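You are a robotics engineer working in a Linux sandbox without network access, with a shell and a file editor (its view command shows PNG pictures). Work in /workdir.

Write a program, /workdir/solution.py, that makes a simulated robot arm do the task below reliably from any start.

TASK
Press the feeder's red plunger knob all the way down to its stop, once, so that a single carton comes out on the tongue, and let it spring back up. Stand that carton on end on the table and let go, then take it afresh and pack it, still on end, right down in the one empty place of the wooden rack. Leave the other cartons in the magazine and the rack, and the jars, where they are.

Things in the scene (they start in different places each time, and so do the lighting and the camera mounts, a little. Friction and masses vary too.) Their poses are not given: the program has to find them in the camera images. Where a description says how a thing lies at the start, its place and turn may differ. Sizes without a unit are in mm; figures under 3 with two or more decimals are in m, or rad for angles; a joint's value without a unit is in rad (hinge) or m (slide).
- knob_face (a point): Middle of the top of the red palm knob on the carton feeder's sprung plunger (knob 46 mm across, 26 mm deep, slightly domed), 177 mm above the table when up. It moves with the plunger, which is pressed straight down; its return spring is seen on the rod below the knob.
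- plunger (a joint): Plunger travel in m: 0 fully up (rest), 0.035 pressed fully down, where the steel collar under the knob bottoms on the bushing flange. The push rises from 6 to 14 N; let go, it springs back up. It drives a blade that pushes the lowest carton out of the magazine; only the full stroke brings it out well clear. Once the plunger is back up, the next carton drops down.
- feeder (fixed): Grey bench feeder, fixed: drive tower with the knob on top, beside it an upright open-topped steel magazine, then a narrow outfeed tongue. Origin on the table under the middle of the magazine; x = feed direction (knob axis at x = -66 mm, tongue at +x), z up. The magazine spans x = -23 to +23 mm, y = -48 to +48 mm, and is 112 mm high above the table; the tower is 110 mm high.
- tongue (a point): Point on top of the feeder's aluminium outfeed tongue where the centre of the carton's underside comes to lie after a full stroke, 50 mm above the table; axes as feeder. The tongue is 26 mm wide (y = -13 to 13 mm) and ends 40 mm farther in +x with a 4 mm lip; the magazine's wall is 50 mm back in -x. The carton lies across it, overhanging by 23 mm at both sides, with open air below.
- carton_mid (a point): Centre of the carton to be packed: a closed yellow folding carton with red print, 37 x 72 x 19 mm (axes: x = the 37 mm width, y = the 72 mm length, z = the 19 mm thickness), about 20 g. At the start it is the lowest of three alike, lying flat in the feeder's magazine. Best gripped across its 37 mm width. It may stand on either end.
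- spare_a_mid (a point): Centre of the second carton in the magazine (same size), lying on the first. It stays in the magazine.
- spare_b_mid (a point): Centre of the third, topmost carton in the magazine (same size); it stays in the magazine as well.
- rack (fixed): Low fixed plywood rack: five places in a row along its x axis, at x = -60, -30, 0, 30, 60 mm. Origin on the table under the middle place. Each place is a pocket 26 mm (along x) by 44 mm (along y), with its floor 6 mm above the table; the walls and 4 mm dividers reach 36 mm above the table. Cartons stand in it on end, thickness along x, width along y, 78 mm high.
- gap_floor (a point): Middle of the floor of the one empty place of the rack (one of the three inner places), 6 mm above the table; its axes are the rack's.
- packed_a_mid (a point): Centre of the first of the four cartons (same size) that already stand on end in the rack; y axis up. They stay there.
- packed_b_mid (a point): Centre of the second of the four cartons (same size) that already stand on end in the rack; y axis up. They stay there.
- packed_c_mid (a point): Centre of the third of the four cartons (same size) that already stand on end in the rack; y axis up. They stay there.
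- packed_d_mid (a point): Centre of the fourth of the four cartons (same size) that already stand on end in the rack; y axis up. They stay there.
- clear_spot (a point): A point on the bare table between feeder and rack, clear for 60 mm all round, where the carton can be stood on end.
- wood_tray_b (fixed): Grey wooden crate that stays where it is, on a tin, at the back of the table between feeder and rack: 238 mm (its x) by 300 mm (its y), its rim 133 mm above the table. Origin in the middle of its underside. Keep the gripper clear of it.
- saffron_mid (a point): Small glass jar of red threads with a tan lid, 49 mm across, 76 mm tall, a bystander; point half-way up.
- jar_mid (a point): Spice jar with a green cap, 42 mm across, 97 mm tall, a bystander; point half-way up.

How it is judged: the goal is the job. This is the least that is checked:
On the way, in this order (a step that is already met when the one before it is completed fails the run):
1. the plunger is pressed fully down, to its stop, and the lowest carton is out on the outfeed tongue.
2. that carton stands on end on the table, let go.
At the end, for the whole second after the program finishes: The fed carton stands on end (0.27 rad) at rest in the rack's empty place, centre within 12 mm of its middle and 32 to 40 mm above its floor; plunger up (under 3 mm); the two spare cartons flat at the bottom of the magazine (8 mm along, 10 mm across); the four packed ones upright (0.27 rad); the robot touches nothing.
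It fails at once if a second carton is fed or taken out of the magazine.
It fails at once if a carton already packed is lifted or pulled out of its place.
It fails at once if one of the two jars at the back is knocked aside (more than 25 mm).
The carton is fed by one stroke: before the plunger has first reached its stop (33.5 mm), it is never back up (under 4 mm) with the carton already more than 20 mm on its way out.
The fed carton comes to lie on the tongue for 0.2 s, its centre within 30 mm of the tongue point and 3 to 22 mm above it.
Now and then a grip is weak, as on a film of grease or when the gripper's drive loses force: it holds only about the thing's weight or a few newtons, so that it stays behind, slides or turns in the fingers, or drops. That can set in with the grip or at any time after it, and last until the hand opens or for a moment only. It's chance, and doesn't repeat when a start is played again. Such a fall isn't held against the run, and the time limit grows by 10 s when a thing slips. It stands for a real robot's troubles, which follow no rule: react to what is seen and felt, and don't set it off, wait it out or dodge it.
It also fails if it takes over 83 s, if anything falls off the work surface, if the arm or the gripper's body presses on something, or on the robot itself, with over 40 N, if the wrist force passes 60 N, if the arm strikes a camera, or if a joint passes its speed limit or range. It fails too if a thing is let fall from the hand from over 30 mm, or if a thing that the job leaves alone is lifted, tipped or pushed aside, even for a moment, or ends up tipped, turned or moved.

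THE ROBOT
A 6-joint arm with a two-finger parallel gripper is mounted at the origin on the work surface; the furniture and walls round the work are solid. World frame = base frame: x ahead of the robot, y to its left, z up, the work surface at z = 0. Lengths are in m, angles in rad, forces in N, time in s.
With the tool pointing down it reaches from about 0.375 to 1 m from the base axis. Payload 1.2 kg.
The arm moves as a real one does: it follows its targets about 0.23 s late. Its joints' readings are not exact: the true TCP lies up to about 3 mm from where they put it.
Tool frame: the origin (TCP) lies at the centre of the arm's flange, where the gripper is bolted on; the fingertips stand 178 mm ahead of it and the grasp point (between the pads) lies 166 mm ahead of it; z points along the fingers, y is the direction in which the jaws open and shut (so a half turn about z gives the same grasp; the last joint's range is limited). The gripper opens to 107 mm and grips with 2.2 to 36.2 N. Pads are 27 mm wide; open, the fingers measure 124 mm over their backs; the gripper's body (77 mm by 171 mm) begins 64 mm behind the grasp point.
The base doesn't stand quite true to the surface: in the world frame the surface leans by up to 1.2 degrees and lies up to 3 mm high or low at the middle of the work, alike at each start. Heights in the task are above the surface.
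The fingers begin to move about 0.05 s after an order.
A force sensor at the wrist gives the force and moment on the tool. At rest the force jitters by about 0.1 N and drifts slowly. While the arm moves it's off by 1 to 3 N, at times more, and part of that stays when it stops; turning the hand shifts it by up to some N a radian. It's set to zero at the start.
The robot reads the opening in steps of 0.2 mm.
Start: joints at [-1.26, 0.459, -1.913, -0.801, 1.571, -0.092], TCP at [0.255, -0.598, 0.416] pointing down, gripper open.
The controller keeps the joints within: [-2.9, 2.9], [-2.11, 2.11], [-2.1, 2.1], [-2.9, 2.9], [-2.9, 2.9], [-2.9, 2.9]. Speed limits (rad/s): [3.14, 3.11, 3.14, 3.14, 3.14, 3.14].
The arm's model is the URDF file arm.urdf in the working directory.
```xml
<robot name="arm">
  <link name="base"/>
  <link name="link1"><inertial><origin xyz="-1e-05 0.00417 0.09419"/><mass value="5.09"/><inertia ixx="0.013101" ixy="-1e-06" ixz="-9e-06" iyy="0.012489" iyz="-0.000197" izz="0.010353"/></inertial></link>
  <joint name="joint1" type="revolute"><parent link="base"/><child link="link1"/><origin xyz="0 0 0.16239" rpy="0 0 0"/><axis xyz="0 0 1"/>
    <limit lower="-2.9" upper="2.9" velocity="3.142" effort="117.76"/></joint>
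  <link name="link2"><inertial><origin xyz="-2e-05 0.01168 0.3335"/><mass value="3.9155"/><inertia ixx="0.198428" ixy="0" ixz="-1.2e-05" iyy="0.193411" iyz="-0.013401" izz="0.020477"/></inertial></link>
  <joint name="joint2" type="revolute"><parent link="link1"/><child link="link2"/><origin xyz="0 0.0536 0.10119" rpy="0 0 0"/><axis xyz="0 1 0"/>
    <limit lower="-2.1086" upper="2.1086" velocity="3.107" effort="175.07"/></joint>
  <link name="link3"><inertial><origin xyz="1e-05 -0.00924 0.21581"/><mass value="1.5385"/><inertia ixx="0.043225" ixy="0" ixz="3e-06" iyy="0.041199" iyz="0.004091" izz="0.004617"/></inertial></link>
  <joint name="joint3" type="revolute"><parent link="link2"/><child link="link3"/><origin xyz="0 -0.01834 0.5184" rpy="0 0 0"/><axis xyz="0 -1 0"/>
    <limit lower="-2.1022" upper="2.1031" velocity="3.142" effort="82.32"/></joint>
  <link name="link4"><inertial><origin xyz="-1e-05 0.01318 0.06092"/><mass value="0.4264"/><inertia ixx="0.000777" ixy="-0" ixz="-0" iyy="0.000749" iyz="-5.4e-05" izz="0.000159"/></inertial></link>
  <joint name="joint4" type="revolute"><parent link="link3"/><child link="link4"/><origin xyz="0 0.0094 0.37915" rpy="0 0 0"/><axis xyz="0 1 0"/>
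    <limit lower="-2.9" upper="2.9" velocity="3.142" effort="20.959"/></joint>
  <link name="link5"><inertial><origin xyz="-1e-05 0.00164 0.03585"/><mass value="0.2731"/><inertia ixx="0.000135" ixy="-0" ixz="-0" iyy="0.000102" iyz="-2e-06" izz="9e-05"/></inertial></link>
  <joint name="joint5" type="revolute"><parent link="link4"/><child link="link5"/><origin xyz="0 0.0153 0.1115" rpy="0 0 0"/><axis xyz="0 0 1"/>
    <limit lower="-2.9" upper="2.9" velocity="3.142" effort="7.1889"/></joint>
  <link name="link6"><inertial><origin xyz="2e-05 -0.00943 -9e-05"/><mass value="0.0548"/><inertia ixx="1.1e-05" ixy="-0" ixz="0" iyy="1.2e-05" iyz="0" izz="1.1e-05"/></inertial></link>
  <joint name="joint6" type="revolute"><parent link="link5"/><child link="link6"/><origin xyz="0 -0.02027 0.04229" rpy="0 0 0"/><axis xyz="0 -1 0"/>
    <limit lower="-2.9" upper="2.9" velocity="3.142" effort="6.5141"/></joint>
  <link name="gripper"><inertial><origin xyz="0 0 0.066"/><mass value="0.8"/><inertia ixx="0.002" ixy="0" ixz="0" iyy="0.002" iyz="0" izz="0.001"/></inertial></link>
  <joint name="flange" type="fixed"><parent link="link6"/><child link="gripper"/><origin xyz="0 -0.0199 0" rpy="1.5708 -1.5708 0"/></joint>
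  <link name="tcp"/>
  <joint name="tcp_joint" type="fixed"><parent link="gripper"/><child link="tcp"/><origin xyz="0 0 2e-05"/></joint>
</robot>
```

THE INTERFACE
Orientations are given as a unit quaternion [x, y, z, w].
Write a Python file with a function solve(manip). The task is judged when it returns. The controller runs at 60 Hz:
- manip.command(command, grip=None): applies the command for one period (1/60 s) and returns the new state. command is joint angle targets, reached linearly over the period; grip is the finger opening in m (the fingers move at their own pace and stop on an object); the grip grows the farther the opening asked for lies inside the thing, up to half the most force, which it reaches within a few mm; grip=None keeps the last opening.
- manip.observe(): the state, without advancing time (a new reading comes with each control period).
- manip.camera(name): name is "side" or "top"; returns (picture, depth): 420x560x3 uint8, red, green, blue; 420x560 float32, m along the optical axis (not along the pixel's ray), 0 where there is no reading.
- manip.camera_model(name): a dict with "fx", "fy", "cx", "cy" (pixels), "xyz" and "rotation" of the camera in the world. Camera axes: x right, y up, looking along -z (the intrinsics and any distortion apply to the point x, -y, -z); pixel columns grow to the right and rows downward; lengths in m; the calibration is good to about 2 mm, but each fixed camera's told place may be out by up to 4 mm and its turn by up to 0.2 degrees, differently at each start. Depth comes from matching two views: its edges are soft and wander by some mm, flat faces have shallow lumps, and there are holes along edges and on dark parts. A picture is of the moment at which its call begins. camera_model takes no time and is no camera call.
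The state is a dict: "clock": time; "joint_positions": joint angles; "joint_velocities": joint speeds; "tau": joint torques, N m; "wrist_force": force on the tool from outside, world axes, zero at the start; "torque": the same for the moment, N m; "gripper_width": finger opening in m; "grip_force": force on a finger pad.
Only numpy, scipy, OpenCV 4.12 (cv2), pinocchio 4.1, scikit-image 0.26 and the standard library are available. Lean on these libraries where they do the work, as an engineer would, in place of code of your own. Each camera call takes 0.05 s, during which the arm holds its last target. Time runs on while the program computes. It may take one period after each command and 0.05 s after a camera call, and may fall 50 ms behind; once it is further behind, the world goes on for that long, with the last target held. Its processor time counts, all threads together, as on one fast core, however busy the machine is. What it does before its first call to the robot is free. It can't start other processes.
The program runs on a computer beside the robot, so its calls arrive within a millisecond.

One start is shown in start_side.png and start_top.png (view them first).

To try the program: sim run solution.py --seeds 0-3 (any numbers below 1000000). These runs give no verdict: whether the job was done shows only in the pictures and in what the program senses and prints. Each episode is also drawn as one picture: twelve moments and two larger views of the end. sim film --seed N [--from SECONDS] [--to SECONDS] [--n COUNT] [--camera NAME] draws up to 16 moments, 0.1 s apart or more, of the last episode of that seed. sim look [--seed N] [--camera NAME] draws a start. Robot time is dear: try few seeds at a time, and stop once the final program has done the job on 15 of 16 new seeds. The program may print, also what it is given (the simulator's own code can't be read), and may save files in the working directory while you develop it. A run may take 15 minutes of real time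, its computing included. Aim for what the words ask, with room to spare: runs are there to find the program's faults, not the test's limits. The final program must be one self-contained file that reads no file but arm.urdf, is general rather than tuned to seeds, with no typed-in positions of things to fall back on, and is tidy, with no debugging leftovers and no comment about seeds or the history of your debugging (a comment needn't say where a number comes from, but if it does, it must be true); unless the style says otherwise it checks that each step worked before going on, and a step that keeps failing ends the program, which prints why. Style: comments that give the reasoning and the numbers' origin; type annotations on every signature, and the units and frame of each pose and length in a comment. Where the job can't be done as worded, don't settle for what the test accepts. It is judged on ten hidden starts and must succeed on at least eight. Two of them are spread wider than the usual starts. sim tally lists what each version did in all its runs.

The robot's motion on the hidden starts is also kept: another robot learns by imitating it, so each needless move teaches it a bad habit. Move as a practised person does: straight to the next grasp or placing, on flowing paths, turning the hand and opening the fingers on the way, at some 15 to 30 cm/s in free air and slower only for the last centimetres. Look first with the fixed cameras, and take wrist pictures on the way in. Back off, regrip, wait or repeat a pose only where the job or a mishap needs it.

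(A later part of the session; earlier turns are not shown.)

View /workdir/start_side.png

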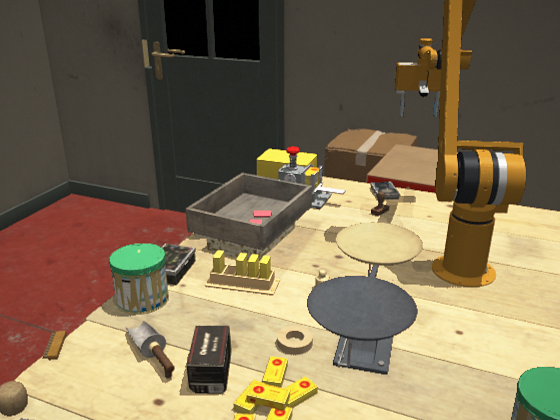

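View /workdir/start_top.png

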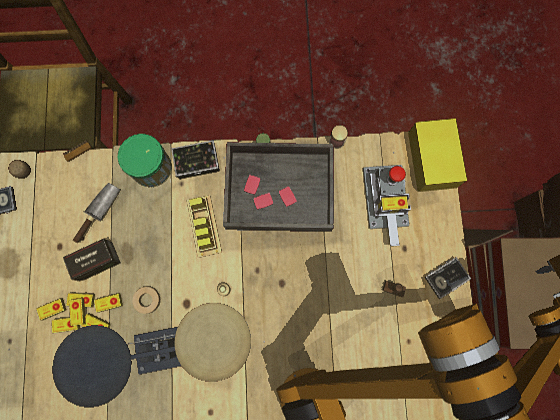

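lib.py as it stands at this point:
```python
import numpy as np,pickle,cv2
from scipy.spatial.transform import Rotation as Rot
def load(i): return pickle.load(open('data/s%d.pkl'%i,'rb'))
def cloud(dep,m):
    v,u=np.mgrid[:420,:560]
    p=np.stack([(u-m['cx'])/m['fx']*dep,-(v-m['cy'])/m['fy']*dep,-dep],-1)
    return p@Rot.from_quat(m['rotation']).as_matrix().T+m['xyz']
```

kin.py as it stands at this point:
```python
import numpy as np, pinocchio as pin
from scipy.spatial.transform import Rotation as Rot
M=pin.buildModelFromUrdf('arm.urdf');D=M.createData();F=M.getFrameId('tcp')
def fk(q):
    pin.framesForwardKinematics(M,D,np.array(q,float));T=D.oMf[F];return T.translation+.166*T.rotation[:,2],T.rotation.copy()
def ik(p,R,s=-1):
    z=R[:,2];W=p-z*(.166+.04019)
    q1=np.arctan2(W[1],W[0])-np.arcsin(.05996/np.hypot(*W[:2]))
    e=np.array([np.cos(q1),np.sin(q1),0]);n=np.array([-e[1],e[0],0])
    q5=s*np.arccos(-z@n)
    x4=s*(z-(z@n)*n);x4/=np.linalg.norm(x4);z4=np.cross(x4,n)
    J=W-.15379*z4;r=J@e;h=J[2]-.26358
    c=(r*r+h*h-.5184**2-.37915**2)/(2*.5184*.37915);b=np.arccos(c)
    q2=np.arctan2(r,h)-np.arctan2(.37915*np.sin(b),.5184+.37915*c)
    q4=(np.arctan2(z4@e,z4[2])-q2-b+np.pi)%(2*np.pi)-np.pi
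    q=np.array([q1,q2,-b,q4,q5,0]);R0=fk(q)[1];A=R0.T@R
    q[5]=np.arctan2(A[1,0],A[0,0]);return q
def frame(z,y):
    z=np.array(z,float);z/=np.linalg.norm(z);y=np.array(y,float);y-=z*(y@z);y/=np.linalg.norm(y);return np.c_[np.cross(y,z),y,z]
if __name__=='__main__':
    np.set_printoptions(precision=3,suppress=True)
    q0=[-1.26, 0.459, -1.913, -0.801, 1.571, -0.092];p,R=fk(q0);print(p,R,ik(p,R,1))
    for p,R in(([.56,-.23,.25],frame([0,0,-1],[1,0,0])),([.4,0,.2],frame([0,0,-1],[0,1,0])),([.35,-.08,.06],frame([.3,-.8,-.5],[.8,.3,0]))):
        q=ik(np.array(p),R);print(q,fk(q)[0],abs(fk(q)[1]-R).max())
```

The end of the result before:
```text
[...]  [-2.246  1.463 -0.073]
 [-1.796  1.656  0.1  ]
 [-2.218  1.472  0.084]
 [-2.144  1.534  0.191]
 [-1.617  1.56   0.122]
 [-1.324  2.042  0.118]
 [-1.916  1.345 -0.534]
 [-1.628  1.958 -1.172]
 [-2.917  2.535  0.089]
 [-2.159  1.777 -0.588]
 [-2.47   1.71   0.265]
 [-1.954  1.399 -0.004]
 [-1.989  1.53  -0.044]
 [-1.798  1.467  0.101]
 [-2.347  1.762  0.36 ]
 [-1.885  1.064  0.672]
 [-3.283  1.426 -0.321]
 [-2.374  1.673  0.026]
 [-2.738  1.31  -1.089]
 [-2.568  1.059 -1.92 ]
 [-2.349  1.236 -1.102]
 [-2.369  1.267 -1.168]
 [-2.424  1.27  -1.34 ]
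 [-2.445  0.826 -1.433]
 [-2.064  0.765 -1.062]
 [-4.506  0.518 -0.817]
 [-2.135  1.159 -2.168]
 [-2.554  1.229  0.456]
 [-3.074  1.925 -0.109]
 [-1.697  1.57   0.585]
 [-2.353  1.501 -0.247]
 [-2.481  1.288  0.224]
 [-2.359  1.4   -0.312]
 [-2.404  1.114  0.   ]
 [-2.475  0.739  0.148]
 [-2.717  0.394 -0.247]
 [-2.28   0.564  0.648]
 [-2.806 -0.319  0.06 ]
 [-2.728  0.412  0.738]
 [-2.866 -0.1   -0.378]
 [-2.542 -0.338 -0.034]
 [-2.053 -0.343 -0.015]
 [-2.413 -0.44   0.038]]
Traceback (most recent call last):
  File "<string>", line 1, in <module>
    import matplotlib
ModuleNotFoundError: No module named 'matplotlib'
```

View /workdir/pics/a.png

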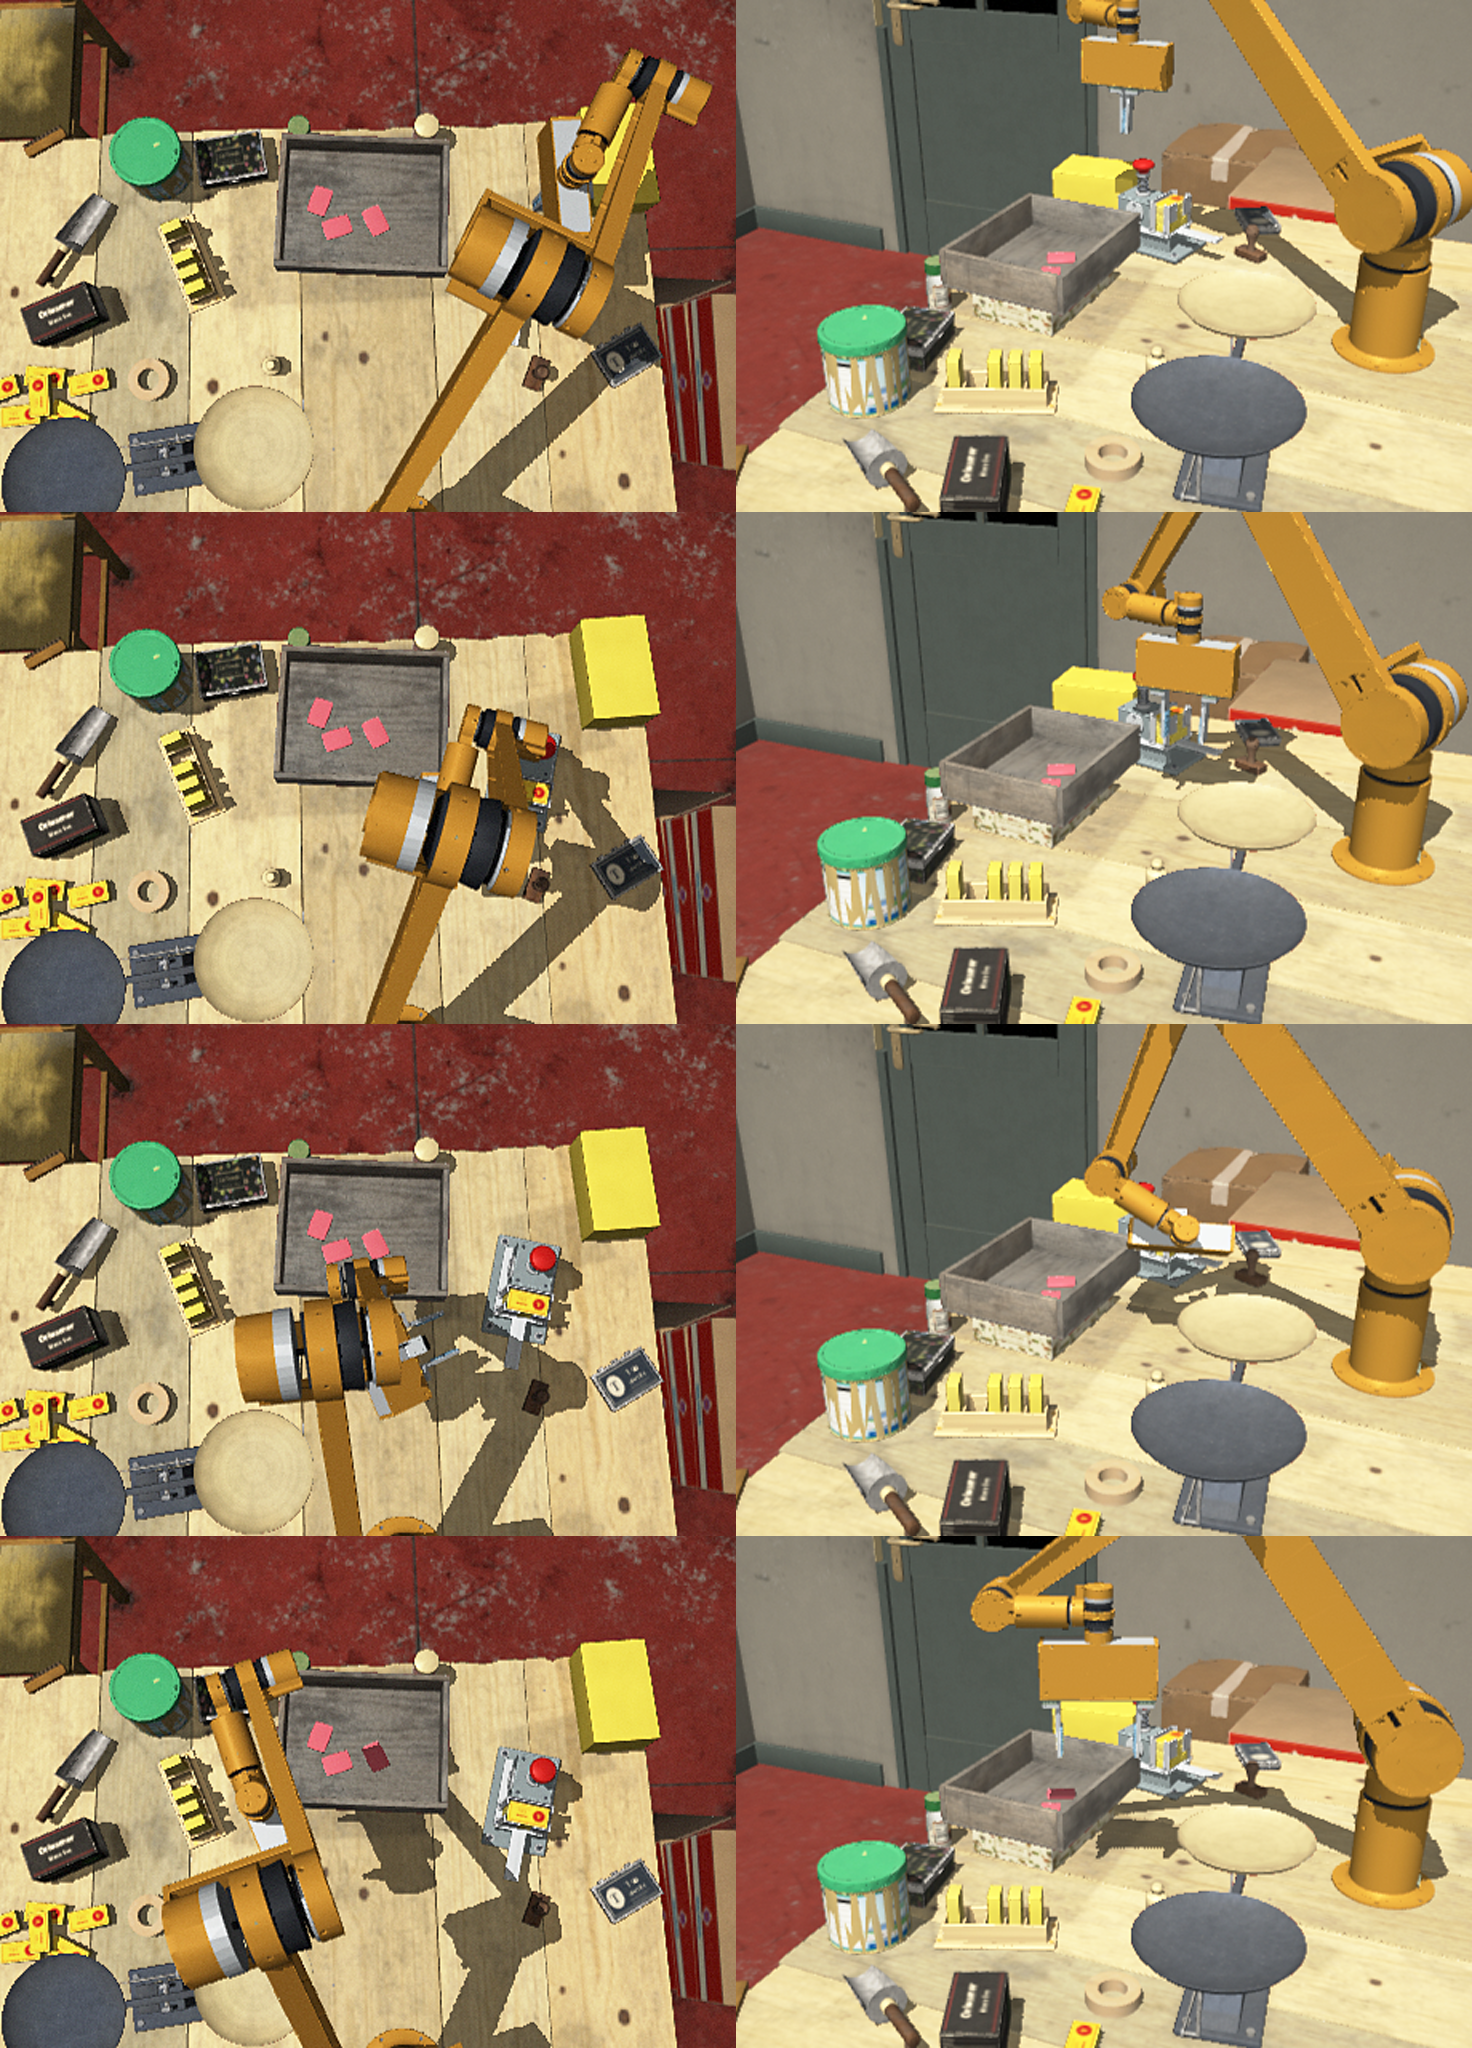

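```bash
cd /workdir; cat > v5.py <<'E'
from lib import *
from kin import *
log,shots=pickle.load(open('data/probe.pkl','rb'))
def md(L):
    A=np.array([x[1] for x in L]);return np.where((A>0).all(0),A.mean(0),0)
rows=[]
for fr in('link4','tcp'):
  ims=[np.zeros((600,600,3),'u1') for _ in range(3)]
  for s in shots:
    fk(s['s']['joint_positions']);T=D.oMf[M.getFrameId(fr)]
    for n in('top','side'):
        d=md(s[n]);P=cloud(d,s[n+'_m'])[d>0];c=s[n][0][0][d>0];k=P[:,2]>.2;P=(P[k]-T.translation)@T.rotation;c=c[k]
        k=(abs(P)<.195).all(1)
        for im,(a,b) in zip(ims,((0,2),(1,2),(0,1))):
            for p,cc in zip(P[k],c[k]): cv2.circle(im,(int(300+p[a]*1500),int(300-p[b]*1500)),1,cc.tolist())
  for im in ims:
    for g in range(0,600,75): cv2.line(im,(g,0),(g,600),(0,90,200));cv2.line(im,(0,g),(600,g),(0,90,200))
  rows.append(np.hstack(ims))
rows.append(np.hstack([cv2.resize(shots[0]['side'][0][0][60:160,260:360],(600,600),interpolation=2),cv2.resize(shots[3]['side'][0][0][110:210,235:335],(600,600),interpolation=2),cv2.resize(shots[4]['side'][0][0][140:260,170:290],(600,600),interpolation=2)]))
cv2.imwrite('pics/a.png',np.vstack(rows)[...,::-1])
E
python v5.py
```

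View /workdir/pics/a.png

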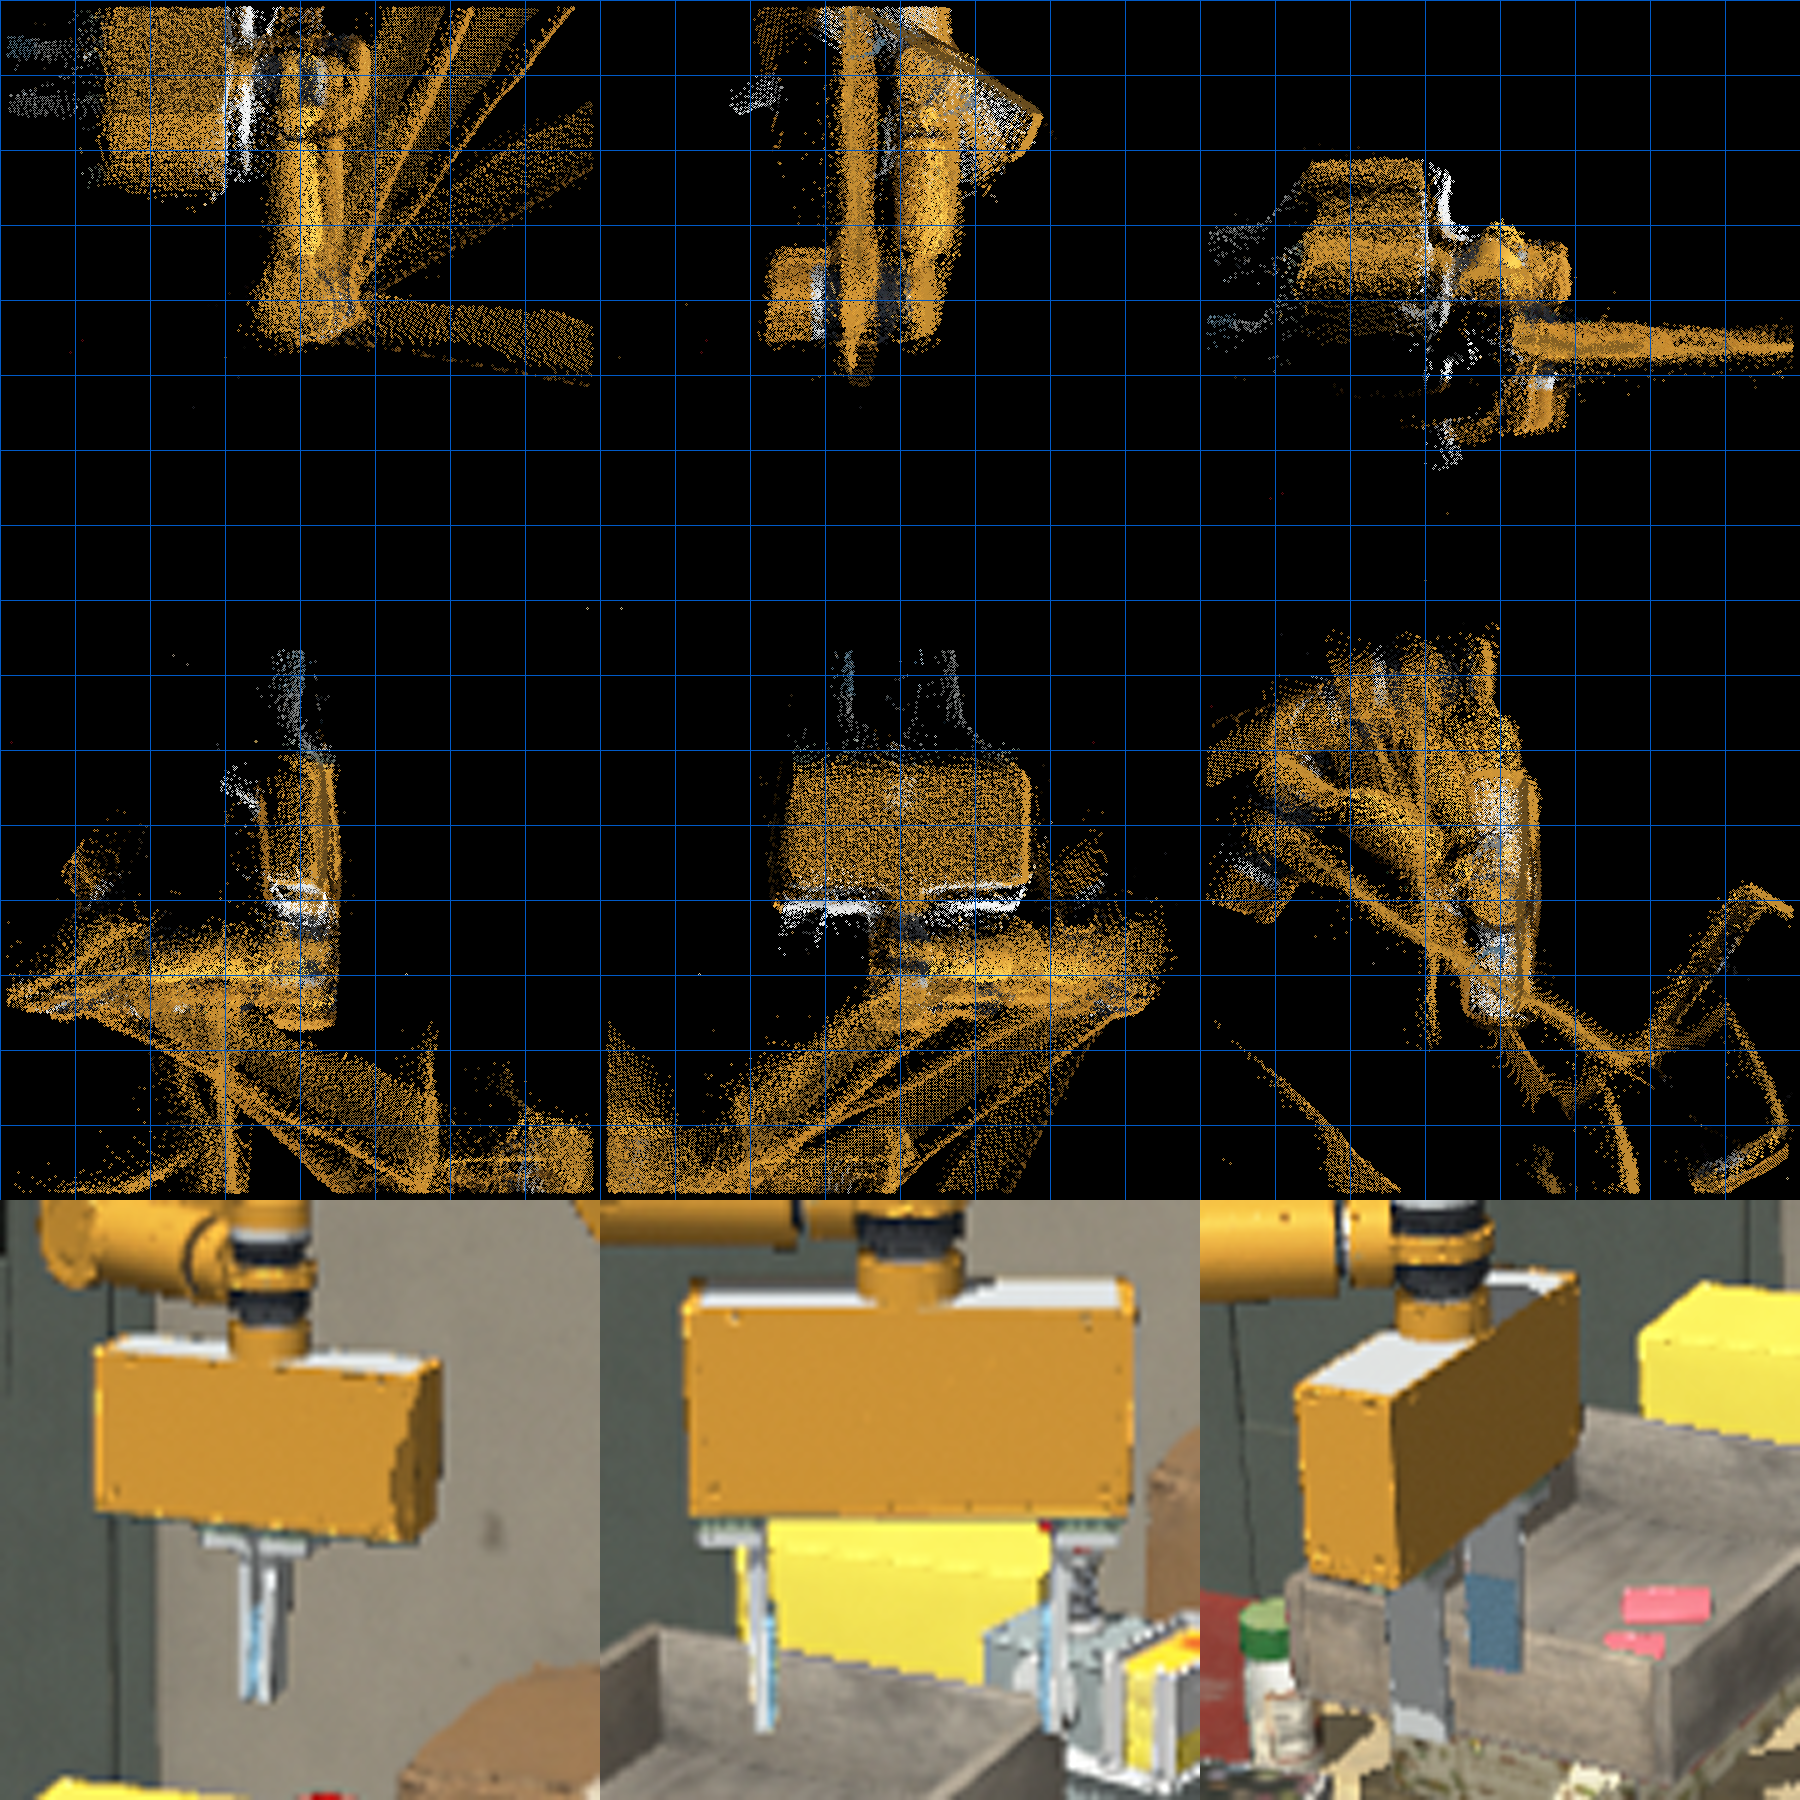

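```bash
cd /workdir; cat > v6.py <<'E'
from lib import *
def proj(p,m):
    c=(np.array(p)-m['xyz'])@Rot.from_quat(m['rotation']).as_matrix();return np.stack([m['cx']+m['fx']*c[...,0]/-c[...,2],m['cy']-m['fy']*c[...,1]/-c[...,2]],-1)
# camera error from static table texture
for n in('top','side'):
  for cx,cy in((.33,.06),(.3,.45),(.3,-.1)):
    X,Y=np.meshgrid(np.arange(-.06,.06,.001)+cx,np.arange(-.06,.06,.001)+cy,indexing='ij');P=np.stack([X,Y,-.0095*(X-.55)-.005*Y],-1);o=[]
    for i in range(8):
        d=load(i);uv=proj(P,d[n+'_m']).astype('f4');I=np.mean([x[0] for x in d[n]],0).astype('f4')[...,2]
        W=np.log(cv2.remap(I,uv[...,0],uv[...,1],cv2.INTER_CUBIC).clip(5));W=cv2.GaussianBlur(W,(0,0),1.5)-cv2.GaussianBlur(W,(0,0),6)
        if i==0: W0=W
        from skimage.registration import phase_cross_correlation as pc
        o.append(pc(W0,W,upsample_factor=10,normalization=None)[0])
    o=np.array(o);print(n,cx,cy,(o-o.mean(0)).round(1).T.tolist())
rows=[]
for i in (0,1,4,5,6):
    d=load(i);r=[]
    for n,p,w in(('top',(.5,.38,.05),50),('side',(.5,.38,.04),60),('top',(.49,-.21,.1),50)):
        u,v=proj(p,d[n+'_m']).astype(int);I=np.mean([x[0] for x in d[n]],0)[v-w:v+w,u-w:u+w]
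        R,G,B=I.transpose(2,0,1);s=(np.minimum(R,G)-B)/(np.maximum(R,G)+5)
        r.append(cv2.resize(cv2.applyColorMap((s*255).clip(0,255).astype('u1'),cv2.COLORMAP_TURBO),(320,320),interpolation=0))
        s=(G-B-1.5*np.maximum(R-G,0))/(G+5)
        r.append(cv2.resize(cv2.applyColorMap((s*255).clip(0,255).astype('u1'),cv2.COLORMAP_TURBO),(320,320),interpolation=0))
    rows.append(np.hstack(r))
rows.append(cv2.applyColorMap(np.tile(np.floor(np.linspace(0,10,1920))*25.5,(30,1)).astype('u1'),cv2.COLORMAP_TURBO))
cv2.imwrite('pics/a.png',np.vstack(rows))
E
python v6.py
```

View /workdir/pics/a.png

```text
top 0.33 0.06 [[-2.5, 2.700000047683716, -3.200000047683716, 0.20000000298023224, 4.699999809265137, 1.100000023841858, -1.0, -1.7999999523162842], [0.0, -4.5, -0.800000011920929, 4.0, -0.800000011920929, 0.10000000149011612, 2.0999999046325684, -0.10000000149011612]]
top 0.3 0.45 [[-3.5, 3.0, -3.700000047683716, 0.8999999761581421, 3.5, 0.20000000298023224, 0.699999988079071, -0.800000011920929], [1.0, -5.099999904632568, -0.20000000298023224, 3.700000047683716, -0.20000000298023224, 0.30000001192092896, 1.2000000476837158, -0.4000000059604645]]
top 0.3 -0.1 [[-1.399999976158142, -43.099998474121094, -1.600000023841858, 1.0, 5.199999809265137, 42.5, -0.8999999761581421, -1.7000000476837158], [-0.10000000149011612, -4.699999809265137, -0.800000011920929, 4.5, -1.100000023841858, -0.10000000149011612, 2.299999952316284, 0.10000000149011612]]
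side 0.33 0.06 [[2.799999952316284, 0.0, 2.5, -3.799999952316284, -0.5, 2.9000000953674316, -0.5, -3.700000047683716], [-7.300000190734863, 6.400000095367432, -15.399999618530273, 10.800000190734863, -4.699999809265137, 7.099999904632568, -2.700000047683716, 6.099999904632568]]
side 0.3 0.45 [[4.199999809265137, 1.399999976158142, -2.700000047683716, -1.899999976158142, 0.699999988079071, -0.10000000149011612, -0.20000000298023224, -1.2999999523162842], [-6.599999904632568, 3.4000000953674316, -6.900000095367432, 7.0, -1.2999999523162842, 2.299999952316284, 0.8999999761581421, 1.100000023841858]]
side 0.3 -0.1 [[1.2000000476837158, 2.0, -0.30000001192092896, -0.8999999761581421, -0.10000000149011612, 5.800000190734863, 2.5999999046325684, -10.0], [-5.800000190734863, 1.2999999523162842, -15.399999618530273, 17.899999618530273, -9.699999809265137, 7.800000190734863, 0.4000000059604645, 3.5]]
```

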